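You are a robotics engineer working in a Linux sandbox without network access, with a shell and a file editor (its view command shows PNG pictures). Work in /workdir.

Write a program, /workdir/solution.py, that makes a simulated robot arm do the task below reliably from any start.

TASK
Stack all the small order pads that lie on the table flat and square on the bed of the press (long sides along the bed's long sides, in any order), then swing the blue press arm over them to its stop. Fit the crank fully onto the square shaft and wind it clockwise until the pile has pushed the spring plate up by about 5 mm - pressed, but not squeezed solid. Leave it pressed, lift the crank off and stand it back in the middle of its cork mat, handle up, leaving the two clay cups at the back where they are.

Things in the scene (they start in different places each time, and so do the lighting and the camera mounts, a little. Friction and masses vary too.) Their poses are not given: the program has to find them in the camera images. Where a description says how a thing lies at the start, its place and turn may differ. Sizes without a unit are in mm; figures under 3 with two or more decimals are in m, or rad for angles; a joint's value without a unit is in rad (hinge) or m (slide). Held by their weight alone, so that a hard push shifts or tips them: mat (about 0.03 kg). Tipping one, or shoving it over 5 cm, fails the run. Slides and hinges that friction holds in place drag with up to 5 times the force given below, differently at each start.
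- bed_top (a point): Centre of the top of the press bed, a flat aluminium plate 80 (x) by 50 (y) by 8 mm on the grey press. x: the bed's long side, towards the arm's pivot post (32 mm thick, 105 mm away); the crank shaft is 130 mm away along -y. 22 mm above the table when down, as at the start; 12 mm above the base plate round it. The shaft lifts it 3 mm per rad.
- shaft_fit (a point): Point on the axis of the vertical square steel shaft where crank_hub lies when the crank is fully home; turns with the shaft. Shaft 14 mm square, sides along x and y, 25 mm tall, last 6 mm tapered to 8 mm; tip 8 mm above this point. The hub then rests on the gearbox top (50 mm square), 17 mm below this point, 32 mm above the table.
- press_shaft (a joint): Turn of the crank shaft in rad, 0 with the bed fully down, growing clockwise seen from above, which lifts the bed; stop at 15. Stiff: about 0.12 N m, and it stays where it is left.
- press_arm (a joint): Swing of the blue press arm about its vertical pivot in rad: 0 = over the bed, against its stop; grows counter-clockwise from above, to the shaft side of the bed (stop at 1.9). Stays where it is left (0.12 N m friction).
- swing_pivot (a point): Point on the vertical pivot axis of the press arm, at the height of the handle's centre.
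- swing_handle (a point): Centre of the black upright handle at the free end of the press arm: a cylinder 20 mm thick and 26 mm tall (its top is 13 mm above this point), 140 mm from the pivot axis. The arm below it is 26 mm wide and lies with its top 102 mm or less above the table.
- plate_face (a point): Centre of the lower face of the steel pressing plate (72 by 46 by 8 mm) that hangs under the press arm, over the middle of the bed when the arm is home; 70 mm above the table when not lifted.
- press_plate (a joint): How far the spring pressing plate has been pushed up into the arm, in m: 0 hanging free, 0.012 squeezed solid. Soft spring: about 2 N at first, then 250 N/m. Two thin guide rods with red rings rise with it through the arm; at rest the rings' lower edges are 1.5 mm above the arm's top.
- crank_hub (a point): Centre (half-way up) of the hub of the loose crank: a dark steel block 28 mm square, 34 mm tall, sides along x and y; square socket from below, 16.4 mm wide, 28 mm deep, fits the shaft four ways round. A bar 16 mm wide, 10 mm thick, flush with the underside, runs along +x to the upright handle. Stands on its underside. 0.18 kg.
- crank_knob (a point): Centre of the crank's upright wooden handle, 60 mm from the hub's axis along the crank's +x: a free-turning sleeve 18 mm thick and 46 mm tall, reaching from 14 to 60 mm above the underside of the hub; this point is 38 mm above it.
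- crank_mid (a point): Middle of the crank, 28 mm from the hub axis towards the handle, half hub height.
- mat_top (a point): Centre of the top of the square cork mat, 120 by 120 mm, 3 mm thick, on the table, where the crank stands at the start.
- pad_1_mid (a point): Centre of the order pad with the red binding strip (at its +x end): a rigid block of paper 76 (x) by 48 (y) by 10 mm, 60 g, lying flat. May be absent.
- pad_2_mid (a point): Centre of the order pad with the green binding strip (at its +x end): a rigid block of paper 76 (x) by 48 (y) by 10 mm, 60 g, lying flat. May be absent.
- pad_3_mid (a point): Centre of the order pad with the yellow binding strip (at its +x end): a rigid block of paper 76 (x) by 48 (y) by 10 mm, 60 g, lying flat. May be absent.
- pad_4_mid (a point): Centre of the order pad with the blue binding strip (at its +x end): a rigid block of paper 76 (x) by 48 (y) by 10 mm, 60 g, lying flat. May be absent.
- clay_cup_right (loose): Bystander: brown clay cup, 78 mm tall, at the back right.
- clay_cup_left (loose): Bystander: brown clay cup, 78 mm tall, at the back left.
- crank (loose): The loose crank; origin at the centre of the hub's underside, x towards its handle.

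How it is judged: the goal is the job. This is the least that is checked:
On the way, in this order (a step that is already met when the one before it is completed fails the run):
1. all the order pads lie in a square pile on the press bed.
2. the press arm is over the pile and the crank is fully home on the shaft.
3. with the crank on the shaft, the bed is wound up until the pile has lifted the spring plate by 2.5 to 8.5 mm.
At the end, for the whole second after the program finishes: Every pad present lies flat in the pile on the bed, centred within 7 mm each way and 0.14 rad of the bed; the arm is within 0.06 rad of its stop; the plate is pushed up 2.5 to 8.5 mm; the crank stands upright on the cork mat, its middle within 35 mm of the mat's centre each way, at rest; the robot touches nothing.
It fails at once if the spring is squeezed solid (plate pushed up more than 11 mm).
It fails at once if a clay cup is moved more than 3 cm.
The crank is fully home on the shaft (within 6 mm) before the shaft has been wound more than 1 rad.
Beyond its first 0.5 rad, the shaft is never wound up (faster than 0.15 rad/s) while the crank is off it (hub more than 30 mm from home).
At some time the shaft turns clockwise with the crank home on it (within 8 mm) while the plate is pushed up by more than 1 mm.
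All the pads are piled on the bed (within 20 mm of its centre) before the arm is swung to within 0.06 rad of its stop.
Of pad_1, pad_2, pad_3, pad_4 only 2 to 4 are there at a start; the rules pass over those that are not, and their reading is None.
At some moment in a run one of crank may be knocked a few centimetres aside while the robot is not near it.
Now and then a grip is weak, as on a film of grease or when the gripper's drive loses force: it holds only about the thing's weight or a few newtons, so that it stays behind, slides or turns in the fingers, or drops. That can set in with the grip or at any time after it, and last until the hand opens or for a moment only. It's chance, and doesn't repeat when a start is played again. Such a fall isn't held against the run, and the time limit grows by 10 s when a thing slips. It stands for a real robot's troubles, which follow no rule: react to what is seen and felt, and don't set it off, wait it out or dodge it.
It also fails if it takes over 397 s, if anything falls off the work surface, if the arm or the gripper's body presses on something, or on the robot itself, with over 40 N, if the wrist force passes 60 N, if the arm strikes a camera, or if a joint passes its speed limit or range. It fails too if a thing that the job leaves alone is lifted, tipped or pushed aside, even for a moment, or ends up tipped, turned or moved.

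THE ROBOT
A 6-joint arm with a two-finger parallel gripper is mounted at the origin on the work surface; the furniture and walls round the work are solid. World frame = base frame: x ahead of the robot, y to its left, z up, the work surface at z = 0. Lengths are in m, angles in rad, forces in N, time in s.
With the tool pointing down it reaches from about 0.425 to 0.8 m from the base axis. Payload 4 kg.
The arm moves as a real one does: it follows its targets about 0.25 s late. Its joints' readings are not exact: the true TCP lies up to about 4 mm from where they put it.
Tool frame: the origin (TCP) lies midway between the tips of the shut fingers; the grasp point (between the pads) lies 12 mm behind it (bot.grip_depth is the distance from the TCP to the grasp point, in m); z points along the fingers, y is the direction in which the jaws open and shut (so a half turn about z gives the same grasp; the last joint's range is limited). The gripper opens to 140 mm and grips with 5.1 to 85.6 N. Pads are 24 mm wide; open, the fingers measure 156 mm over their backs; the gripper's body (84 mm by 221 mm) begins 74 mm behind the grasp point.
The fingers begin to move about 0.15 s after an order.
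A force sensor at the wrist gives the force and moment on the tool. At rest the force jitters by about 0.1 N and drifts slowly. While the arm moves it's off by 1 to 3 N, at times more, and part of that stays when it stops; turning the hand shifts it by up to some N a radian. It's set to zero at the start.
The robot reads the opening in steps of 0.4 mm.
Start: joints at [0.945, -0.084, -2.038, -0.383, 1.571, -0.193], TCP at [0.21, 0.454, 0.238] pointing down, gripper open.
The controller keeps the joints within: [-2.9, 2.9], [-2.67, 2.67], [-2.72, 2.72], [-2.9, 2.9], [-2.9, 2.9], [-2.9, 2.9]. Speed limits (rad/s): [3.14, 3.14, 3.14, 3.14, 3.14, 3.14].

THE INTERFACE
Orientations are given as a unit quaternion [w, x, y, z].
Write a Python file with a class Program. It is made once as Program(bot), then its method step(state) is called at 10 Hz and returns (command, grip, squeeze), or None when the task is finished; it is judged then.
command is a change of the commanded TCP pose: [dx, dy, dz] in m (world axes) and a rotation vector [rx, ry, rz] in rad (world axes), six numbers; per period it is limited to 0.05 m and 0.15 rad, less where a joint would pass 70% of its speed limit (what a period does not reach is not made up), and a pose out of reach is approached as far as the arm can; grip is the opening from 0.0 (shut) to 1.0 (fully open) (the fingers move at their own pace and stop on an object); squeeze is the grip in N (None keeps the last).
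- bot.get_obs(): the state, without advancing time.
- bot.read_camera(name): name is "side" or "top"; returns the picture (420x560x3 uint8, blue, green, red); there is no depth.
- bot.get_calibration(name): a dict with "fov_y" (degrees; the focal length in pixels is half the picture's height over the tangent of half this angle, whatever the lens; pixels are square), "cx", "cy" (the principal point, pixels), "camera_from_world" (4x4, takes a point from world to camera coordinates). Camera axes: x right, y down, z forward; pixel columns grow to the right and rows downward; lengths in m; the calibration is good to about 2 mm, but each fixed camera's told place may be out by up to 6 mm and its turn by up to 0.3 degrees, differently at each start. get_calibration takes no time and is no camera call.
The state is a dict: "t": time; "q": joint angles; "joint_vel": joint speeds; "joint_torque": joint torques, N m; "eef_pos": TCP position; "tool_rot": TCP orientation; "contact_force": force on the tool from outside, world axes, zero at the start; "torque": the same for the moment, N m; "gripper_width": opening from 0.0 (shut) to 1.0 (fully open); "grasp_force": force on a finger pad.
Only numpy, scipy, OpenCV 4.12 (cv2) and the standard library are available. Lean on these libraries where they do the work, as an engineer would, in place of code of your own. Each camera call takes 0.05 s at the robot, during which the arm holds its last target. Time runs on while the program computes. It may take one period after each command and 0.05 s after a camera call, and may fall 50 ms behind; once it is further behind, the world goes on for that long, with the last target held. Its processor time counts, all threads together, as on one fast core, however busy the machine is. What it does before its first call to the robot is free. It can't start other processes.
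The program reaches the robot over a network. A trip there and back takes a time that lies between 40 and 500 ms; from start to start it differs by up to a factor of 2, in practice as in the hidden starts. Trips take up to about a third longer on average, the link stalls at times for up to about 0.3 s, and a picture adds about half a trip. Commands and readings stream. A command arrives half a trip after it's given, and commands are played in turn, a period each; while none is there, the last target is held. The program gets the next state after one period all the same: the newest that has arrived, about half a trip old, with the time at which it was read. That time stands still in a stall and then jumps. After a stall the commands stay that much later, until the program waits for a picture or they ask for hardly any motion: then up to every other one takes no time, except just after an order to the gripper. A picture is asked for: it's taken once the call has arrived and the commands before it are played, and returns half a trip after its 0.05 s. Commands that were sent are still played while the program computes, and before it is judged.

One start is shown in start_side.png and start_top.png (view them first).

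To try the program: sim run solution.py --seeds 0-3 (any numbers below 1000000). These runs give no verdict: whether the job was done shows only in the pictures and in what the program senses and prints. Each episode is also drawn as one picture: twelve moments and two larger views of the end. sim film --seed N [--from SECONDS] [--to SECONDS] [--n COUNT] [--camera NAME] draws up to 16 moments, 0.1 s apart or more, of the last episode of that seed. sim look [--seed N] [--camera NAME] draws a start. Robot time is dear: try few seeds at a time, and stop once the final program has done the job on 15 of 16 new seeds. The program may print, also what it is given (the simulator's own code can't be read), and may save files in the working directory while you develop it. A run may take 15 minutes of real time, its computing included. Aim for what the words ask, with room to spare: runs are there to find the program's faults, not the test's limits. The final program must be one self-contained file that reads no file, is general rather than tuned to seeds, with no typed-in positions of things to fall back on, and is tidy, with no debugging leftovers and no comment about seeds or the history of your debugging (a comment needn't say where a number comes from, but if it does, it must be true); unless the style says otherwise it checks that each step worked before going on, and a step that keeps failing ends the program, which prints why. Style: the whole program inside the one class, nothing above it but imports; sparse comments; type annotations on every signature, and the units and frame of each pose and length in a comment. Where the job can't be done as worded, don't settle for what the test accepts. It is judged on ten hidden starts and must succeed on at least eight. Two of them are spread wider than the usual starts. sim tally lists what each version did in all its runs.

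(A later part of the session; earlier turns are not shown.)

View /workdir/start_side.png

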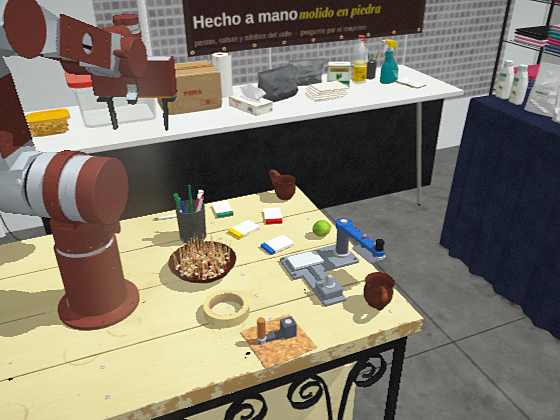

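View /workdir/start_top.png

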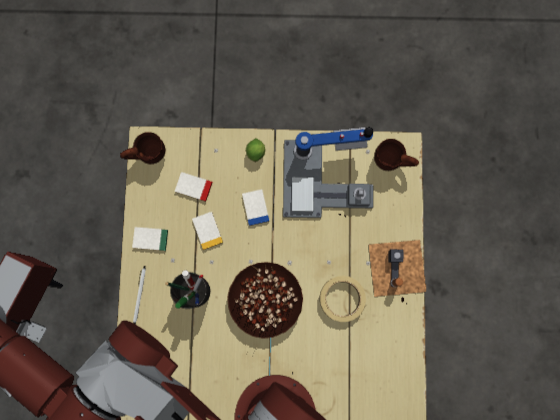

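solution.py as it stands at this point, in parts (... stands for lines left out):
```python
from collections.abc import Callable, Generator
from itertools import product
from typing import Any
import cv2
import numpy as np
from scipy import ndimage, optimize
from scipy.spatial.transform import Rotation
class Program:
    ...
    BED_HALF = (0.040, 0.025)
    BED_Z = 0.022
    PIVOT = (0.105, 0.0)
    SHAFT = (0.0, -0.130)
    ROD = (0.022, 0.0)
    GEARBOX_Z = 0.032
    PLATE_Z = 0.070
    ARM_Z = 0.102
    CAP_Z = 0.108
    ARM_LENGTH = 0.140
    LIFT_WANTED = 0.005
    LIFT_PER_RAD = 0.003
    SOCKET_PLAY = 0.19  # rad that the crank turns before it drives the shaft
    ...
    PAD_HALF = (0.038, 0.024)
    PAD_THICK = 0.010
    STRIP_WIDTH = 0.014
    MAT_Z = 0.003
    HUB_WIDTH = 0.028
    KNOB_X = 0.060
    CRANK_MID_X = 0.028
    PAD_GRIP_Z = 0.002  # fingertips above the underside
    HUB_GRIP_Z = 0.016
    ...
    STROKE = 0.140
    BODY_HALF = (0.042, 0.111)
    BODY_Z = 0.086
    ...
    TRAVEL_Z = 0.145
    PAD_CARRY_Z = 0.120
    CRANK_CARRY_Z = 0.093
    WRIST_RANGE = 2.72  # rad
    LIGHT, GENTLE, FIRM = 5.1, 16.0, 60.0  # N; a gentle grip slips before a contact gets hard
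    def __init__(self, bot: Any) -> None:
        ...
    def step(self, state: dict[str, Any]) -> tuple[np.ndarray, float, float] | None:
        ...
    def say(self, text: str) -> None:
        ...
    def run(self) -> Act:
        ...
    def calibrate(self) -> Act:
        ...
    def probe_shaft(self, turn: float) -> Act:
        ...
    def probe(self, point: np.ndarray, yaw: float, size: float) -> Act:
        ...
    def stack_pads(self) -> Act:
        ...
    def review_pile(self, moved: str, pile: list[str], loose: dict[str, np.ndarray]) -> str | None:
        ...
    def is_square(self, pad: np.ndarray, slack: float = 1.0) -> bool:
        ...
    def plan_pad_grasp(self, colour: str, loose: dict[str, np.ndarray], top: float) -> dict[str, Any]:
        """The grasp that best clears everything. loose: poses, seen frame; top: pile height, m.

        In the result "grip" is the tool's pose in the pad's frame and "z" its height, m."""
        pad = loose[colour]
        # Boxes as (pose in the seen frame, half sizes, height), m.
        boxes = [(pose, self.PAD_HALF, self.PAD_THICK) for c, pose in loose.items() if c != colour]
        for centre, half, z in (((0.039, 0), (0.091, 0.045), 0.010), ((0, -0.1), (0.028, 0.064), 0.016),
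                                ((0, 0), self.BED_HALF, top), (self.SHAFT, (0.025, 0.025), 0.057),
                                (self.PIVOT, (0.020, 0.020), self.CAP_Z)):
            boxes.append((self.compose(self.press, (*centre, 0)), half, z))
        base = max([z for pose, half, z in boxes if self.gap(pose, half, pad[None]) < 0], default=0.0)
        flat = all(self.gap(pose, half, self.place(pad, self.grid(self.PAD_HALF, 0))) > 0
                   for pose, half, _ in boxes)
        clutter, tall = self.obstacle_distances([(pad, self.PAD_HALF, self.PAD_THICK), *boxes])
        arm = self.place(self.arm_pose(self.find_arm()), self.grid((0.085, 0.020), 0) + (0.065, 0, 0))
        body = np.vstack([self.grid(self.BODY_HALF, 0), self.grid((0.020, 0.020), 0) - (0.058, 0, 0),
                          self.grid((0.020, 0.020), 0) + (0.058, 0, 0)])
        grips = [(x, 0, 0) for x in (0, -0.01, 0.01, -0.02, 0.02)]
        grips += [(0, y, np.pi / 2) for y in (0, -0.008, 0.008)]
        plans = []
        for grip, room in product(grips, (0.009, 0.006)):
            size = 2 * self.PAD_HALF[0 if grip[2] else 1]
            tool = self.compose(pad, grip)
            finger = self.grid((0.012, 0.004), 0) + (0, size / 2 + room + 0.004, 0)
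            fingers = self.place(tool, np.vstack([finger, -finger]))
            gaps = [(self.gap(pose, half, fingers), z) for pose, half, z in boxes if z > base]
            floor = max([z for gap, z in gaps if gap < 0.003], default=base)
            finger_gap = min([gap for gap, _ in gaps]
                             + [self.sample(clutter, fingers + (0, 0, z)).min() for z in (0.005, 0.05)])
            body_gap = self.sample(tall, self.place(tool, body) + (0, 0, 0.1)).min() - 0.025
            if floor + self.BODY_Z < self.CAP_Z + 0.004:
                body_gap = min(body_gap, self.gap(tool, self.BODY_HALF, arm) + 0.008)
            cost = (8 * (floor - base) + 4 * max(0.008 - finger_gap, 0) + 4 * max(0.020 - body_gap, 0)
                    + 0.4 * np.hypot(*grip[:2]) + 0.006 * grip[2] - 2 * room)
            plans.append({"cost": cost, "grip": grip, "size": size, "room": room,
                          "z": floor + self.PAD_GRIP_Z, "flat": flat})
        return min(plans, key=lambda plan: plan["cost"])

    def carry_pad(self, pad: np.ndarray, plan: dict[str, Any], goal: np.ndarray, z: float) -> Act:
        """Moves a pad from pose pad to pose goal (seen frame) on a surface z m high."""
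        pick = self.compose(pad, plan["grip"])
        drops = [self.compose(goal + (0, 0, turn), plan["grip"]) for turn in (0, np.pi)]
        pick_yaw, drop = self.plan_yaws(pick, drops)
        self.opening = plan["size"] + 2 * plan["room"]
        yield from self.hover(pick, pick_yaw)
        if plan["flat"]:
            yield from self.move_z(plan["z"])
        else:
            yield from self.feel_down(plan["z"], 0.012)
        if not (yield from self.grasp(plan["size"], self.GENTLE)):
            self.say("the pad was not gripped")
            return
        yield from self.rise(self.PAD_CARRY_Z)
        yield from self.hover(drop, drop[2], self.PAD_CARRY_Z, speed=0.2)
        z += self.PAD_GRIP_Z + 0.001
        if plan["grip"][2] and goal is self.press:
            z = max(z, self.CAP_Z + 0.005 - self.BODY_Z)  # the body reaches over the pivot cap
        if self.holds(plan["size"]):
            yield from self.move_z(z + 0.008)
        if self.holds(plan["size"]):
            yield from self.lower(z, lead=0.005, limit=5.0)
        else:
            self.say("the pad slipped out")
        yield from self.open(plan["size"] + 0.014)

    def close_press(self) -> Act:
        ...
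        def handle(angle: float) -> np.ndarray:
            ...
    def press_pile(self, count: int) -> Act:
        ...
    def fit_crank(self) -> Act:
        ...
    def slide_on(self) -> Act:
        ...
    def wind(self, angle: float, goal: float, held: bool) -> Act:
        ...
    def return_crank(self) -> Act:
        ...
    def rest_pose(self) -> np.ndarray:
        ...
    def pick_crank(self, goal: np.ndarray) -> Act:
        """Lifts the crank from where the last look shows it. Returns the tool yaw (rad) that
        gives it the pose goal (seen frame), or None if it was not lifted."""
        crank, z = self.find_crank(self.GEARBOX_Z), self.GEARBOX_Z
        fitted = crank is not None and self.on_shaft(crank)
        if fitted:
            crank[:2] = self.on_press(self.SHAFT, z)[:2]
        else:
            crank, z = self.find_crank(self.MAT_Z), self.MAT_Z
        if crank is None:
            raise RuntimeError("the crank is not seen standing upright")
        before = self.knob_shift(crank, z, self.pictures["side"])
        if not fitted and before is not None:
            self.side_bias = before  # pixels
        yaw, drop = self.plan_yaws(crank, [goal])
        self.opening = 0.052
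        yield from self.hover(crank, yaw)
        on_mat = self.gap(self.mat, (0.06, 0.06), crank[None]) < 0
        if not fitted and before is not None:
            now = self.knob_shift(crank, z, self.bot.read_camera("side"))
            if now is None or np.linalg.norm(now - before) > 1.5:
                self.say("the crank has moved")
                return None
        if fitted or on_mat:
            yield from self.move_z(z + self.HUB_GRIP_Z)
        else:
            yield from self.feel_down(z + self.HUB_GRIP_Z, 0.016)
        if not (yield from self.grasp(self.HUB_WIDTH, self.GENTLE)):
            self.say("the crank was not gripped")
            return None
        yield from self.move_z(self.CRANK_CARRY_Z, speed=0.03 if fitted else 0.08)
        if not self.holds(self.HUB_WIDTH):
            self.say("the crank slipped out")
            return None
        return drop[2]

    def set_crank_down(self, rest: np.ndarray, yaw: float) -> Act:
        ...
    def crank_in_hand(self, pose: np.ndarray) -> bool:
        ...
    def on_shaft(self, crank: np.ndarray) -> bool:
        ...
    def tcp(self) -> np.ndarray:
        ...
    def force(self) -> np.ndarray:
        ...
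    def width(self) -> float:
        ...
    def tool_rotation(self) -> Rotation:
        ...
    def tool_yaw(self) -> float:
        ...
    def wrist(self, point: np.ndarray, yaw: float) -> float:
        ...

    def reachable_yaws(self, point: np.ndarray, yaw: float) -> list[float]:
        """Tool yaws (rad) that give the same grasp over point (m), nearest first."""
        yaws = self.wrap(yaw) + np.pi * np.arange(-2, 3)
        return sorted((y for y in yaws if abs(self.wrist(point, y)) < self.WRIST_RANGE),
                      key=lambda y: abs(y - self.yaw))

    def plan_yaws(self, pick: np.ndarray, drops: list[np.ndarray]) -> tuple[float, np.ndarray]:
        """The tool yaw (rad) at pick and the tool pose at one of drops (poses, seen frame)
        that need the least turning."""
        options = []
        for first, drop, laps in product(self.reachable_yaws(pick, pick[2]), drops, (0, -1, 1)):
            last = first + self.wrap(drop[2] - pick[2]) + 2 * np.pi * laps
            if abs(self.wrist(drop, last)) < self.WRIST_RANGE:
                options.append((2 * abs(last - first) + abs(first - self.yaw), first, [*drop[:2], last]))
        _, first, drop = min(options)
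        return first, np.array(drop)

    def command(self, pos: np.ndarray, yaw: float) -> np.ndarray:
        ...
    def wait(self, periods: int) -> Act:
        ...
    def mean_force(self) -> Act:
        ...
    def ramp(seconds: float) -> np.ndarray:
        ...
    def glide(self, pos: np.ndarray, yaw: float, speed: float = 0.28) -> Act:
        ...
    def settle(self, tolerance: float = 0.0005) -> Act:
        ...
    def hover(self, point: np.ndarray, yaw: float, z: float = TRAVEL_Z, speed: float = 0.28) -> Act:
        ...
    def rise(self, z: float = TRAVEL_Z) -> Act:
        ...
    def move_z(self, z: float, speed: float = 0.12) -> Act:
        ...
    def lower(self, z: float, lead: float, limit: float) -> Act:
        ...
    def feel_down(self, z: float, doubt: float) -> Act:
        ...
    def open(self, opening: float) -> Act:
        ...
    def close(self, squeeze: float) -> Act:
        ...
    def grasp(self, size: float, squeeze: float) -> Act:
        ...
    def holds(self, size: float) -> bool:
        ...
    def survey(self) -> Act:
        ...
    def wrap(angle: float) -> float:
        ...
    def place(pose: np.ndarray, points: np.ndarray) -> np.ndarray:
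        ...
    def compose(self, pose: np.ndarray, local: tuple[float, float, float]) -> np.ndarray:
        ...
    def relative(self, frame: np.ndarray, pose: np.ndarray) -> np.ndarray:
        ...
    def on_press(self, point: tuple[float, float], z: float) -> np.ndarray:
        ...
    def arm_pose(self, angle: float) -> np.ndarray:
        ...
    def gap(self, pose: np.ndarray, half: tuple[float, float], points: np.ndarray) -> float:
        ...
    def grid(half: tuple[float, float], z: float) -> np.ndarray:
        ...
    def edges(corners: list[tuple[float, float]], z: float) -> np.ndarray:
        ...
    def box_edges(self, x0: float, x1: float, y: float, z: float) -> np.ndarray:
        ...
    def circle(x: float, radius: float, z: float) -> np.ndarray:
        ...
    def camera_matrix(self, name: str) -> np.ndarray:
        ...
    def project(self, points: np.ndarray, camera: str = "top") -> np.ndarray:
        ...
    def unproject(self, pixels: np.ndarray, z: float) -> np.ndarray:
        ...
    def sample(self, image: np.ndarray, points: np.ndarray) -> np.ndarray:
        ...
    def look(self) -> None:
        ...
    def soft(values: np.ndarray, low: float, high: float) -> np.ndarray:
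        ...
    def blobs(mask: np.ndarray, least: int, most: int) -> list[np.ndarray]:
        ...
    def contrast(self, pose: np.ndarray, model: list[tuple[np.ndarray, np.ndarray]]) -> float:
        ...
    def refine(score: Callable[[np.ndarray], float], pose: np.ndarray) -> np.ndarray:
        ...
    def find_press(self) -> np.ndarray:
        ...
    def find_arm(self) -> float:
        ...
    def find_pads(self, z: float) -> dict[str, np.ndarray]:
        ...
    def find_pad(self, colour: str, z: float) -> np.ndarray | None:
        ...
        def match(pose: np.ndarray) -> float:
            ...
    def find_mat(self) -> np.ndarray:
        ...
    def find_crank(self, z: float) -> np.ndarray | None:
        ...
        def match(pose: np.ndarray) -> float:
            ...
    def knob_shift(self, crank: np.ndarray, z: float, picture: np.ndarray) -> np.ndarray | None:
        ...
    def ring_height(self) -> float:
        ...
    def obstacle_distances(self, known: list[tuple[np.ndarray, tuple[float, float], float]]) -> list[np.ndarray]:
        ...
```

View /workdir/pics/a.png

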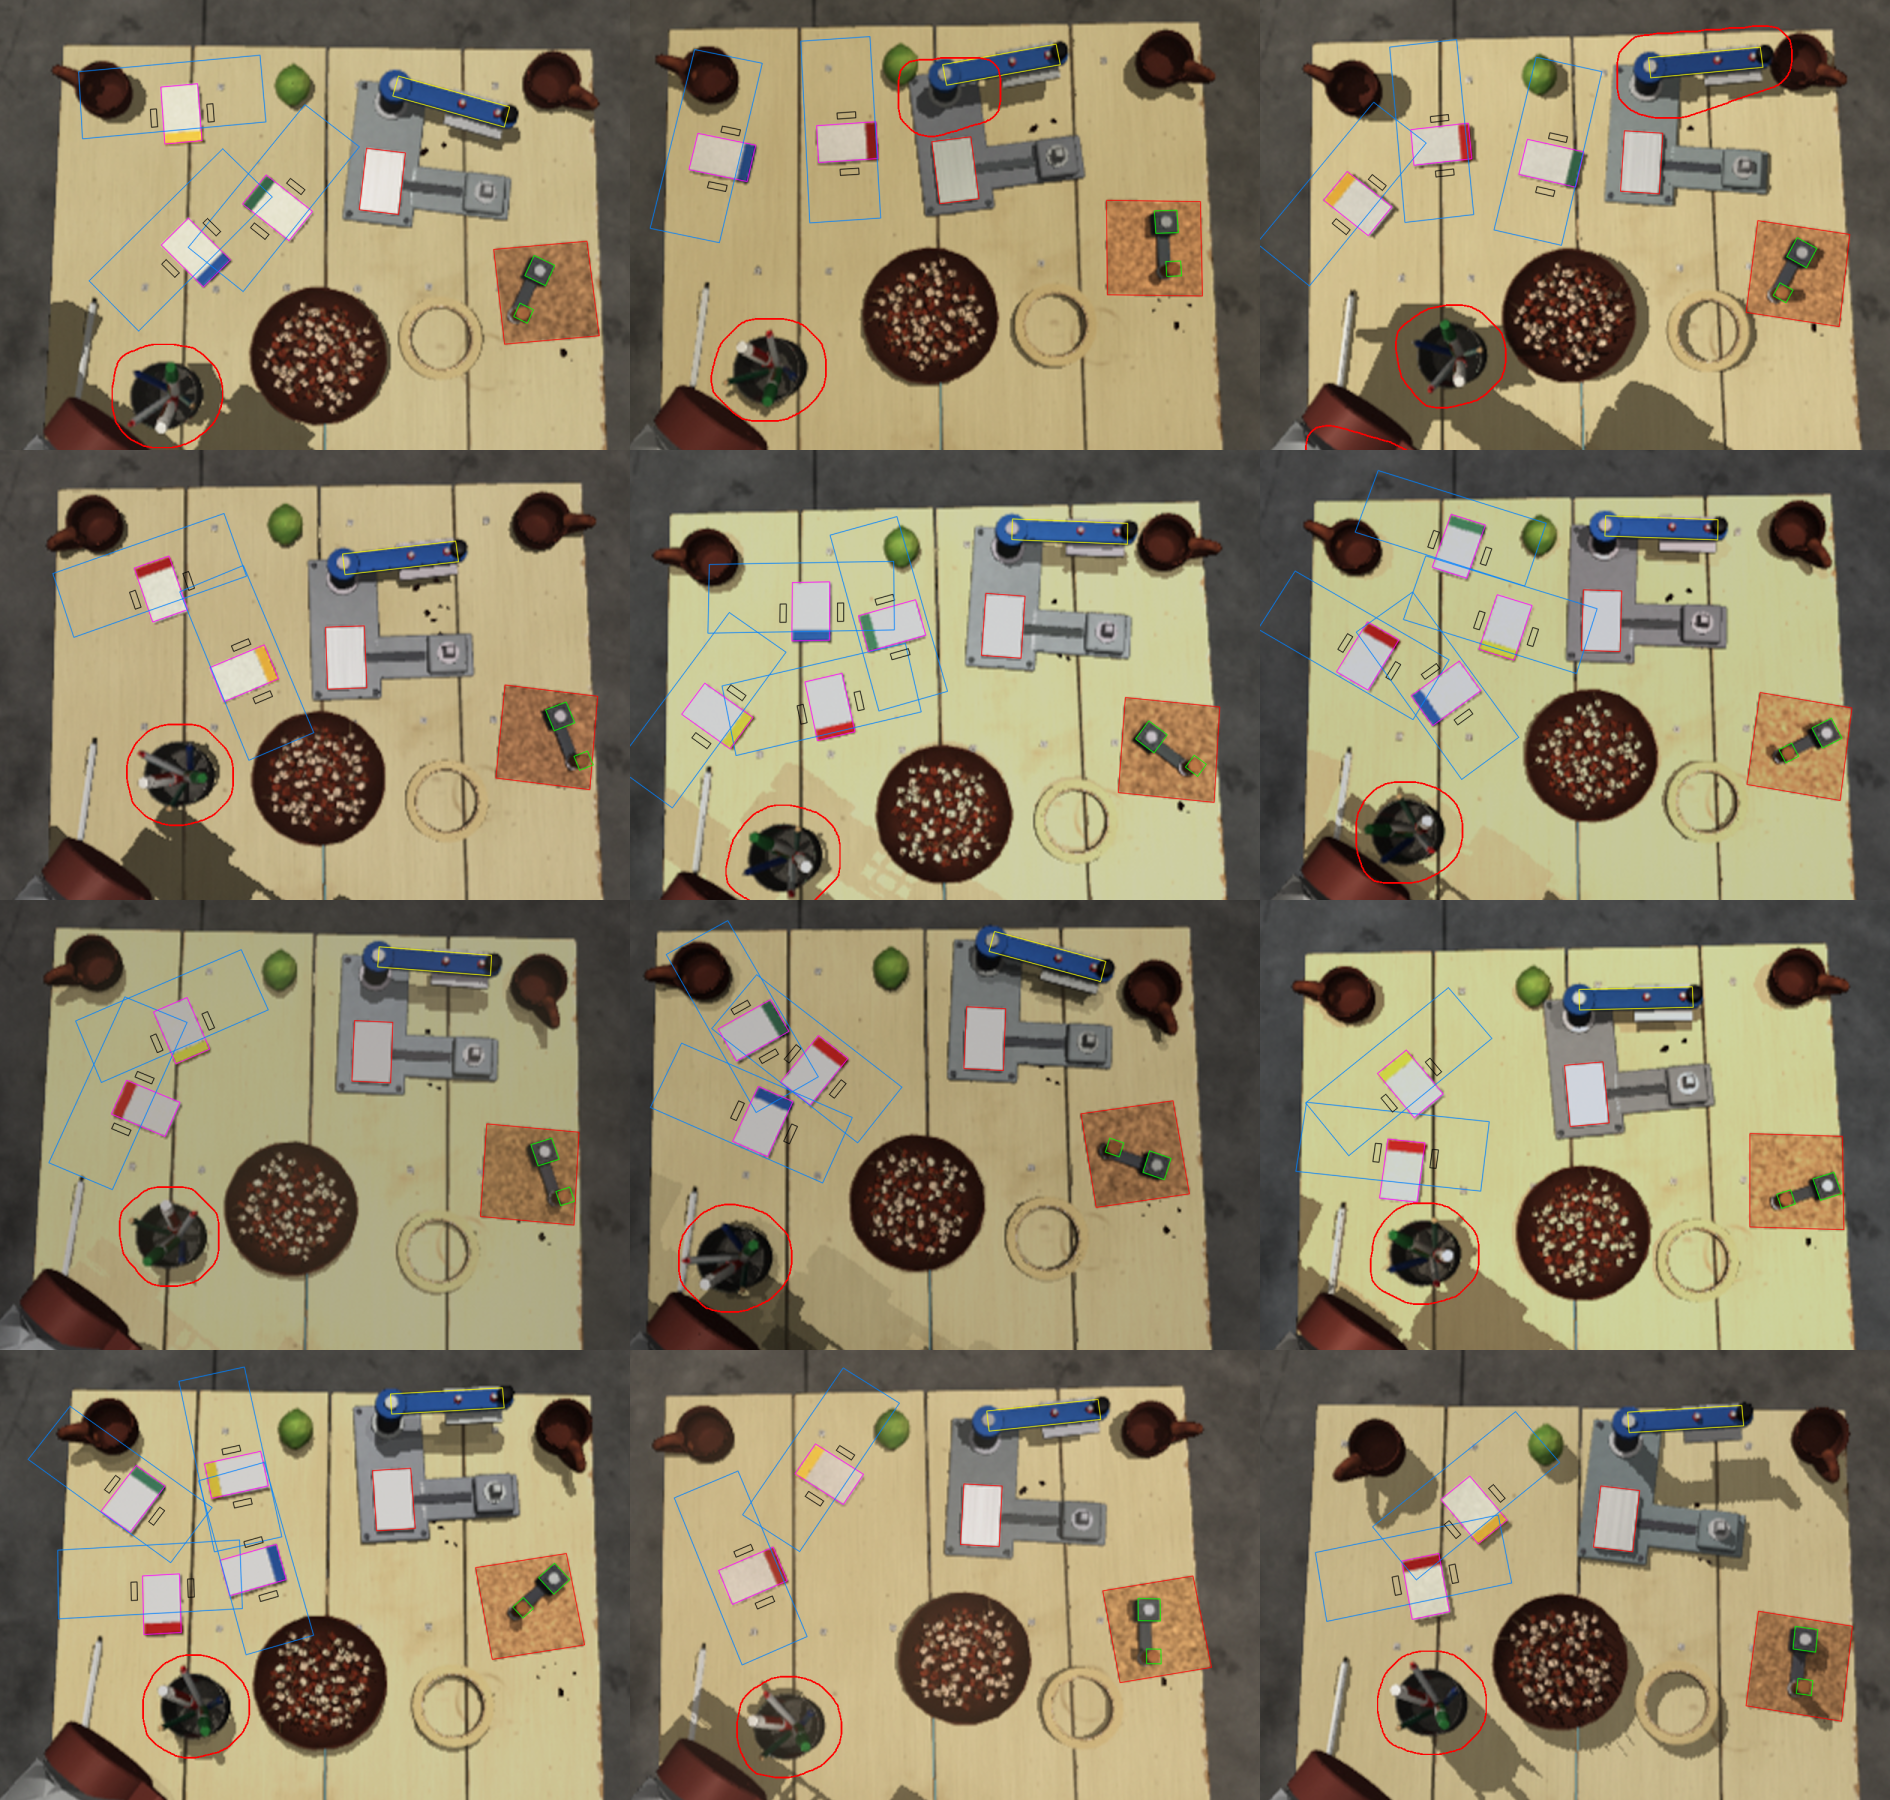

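```bash
cd /workdir; python3 - <<'E'
s=open('solution.py').read()
def rep(a,b):
    global s
    assert s.count(a)==1,a
    s=s.replace(a,b)
rep('''        body = np.vstack([self.grid(self.BODY_HALF, 0), self.grid((0.020, 0.020), 0) - (0.058, 0, 0),
                          self.grid((0.020, 0.020), 0) + (0.058, 0, 0)])
''','''        bracket = self.grid((0.020, 0.020), 0) - (0.058, 0, 0)  # on the gripper's body, tool frame
        body = np.vstack([self.grid(self.BODY_HALF, 0), bracket])
''')
a=s.index("            body_gap = self.sample(tall");b=s.index("        return min(plans, key")
s=s[:a]+'''            for yaw in self.reachable_yaws(tool, tool[2]):
                outline = self.place(np.array([*tool[:2], yaw]), body)
                body_gap = self.sample(tall, outline + (0, 0, 0.1)).min() - 0.025  # pens lean out
                if floor + self.BODY_Z < self.CAP_Z + 0.006:
                    body_gap = min(body_gap, self.gap(arm, (0.085, 0.020), outline) + 0.008)
                cost = (8 * (floor - base) + 4 * max(0.008 - finger_gap, 0) + 4 * max(0.020 - body_gap, 0)
                        + 0.4 * np.hypot(*grip[:2]) + 0.006 * grip[2] - 2 * room + 0.001 * abs(yaw))
                plans.append({"cost": cost, "grip": grip, "yaw": yaw, "size": size, "room": room,
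                              "z": floor + self.PAD_GRIP_Z, "flat": flat})
'''+s[b:]
rep('''        arm = self.place(self.arm_pose(self.find_arm()), self.grid((0.085, 0.020), 0) + (0.065, 0, 0))
''','''        arm = self.compose(self.arm_pose(self.find_arm()), (0.065, 0, 0))
''')
rep("self.plan_yaws(pick, drops)",'self.plan_yaws(pick, [plan["yaw"]], drops)')
rep("self.plan_yaws(crank, [goal])","self.plan_yaws(crank, self.reachable_yaws(crank, crank[2]), [goal])")
rep('''pick: np.ndarray, drops: list[np.ndarray]) -> tuple[float, np.ndarray]:
        """The tool yaw (rad) at pick and the tool pose at one of drops (poses, seen frame)
        that need the least turning."""''','''pick: np.ndarray, yaws: list[float], drops: list[np.ndarray]) -> tuple[float, np.ndarray]:
        """Of the tool yaws (rad) at pick and the poses drops (both seen frame), the yaw and the
        tool's pose at the drop that need the least turning."""''')
rep("product(self.reachable_yaws(pick, pick[2]), drops,","product(yaws, drops,")
open('solution.py','w').write(s)
E
cat > tail.txt <<'E'


import pickle, sys
_Base = Program
class Program(_Base):
    def __init__(s, bot):
        s._log=[];s._pics=[];s._said=[]
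        class B:
            def get_calibration(_,n): return bot.get_calibration(n)
            def read_camera(_,n):
                im=bot.read_camera(n);s._pics.append((s.state['t'],n,im,s.pos.copy(),s.yaw));return im
        s._name='%04d'%(int(abs(bot.get_calibration('top')['camera_from_world'][0,3])*1e7)%10000)
        print('log',s._name)
        super().__init__(B())
    def step(s, st):
        try:
            r=super().step(st)
        except Exception:
            import traceback;print(traceback.format_exc());r=None
        g=s.job;tag=[]
        while g is not None and getattr(g,'gi_frame',None): tag.append(g.gi_code.co_name);g=g.gi_yieldfrom
        s._log.append(dict(st,p=s.pos.copy(),yaw=s.yaw,tag='/'.join(tag[1:]),op=s.opening,sq=s.squeeze))
        if r is None:
            pickle.dump(dict(log=s._log,pics=s._pics,ctop=s.bot.get_calibration('top'),cside=s.bot.get_calibration('side'),offset=s.offset,press=getattr(s,'press',None)),open(f'/workdir/data/run_{s._name}.pkl','wb'))
        return r
E
cat > go.sh <<'E'
cat solution.py tail.txt > dev.py; sim run dev.py --seeds $1
E
cat > show.py <<'E'
import pickle,sys,numpy as np
np.set_printoptions(precision=1,suppress=True,linewidth=220)
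d=pickle.load(open(f'data/run_{sys.argv[1]}.pkl','rb'));log=d['log']
t0,t1=(float(sys.argv[2]),float(sys.argv[3])) if len(sys.argv)>2 else (0,999)
ev=int(sys.argv[4]) if len(sys.argv)>4 else 0
pk=0
for i,l in enumerate(log):
    pk=max(pk,np.linalg.norm(l['contact_force']))
    last=i+1==len(log) or log[i+1]['tag']!=l['tag']
    if (last or (ev and i%ev==0)):
        if t0<=l['t']<=t1: print(f"{l['t']:.1f}",l['tag'],(l['p']-d['offset'])*1e3,f"{l['yaw']:.2f}",(l['eef_pos']-l['p'])*1e3,'F',l['contact_force'],f"pk{pk:.0f} Tz{l['torque'][2]:.2f} w{l['gripper_width']*140:.1f} g{l['grasp_force']:.0f}")
        pk=0
E
python3 off.py | cut -c1-250 | sed -n 7,9p; time sh go.sh 0-1
```

```text
seed 0: ran (19.9 s, 0.05 s of it while the program computed)
  peaks (forces smoothed over 0.04 s; joint_speed as a share of its limit): {'wrist_N': 14.73, 'joint_speed': 0.24}
  printed:
    log 1868
    [ 18.2 s] giving up: the press was not felt where it was seen
seed 1: ran (187.33 s, 0.33 s of it while the program computed)
  peaks (forces smoothed over 0.04 s; joint_speed as a share of its limit): {'wrist_N': 33.32, 'joint_speed': 0.5}
  printed:
    log 6235
    [ 30.8 s] camera to robot offset [ 1.8 -7.5 -2.2] mm
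    [ 48.0 s] blue pad is [-2.2  0.4] mm, 0.00 rad off the bed
    [ 66.4 s] red pad is [1.6 0.5] mm, 0.01 rad off the bed
    [ 66.4 s] press arm at 1.628 rad
    [ 82.0 s] press arm at 0.000 rad
    [104.0 s] knob [5.  2.5] [5.   2.75]
    [115.4 s] knob [5.   2.25] [5.   2.75]
    [115.4 s] crank is home on the shaft
    [159.1 s] plate lifted 4.8 mm by the turns, 5.0 mm by its ring
    [159.1 s] crank is [ 123. -145.] mm off the mat's centre
    [184.8 s] crank is [-1.  1.] mm off the mat's centre
    [184.8 s] done
seed 0 drawn, picture: /workdir/pics/film_15_0.png
seed 1 drawn, picture: /workdir/pics/film_15_1.png
2 run
Traceback (most recent call last):
  File "/workdir/off.py", line 19, in <module>
    t2=time.time();plans={c:p.plan_pad_grasp(c,pads,.022) for c in pads};t2=time.time()-t2
                            ~~~~~~~~~~~~~~~~^^^^^^^^^^^^^
  File "/workdir/solution.py", line 228, in plan_pad_grasp
    for yaw in self.reachable_yaws(tool, tool[2]):
               ~~~~~~~~~~~~~~~~~~~^^^^^^^^^^^^^^^
  File "/workdir/solution.py", line 504, in reachable_yaws
    return sorted((y for y in yaws if abs(self.wrist(point, y)) < self.WRIST_RANGE),
  File "/workdir/solution.py", line 504, in <genexpr>
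    return sorted((y for y in yaws if abs(self.wrist(point, y)) < self.WRIST_RANGE),
                                          ~~~~~~~~~~^^^^^^^^^^
  File "/workdir/solution.py", line 499, in wrist
    return self.wrist_bias + np.arctan2(point[1], point[0]) - yaw
           ^^^^^^^^^^^^^^^
AttributeError: 'Program' object has no attribute 'wrist_bias'

real	6m0.794s
user	0m0.045s
sys	0m0.018s
```

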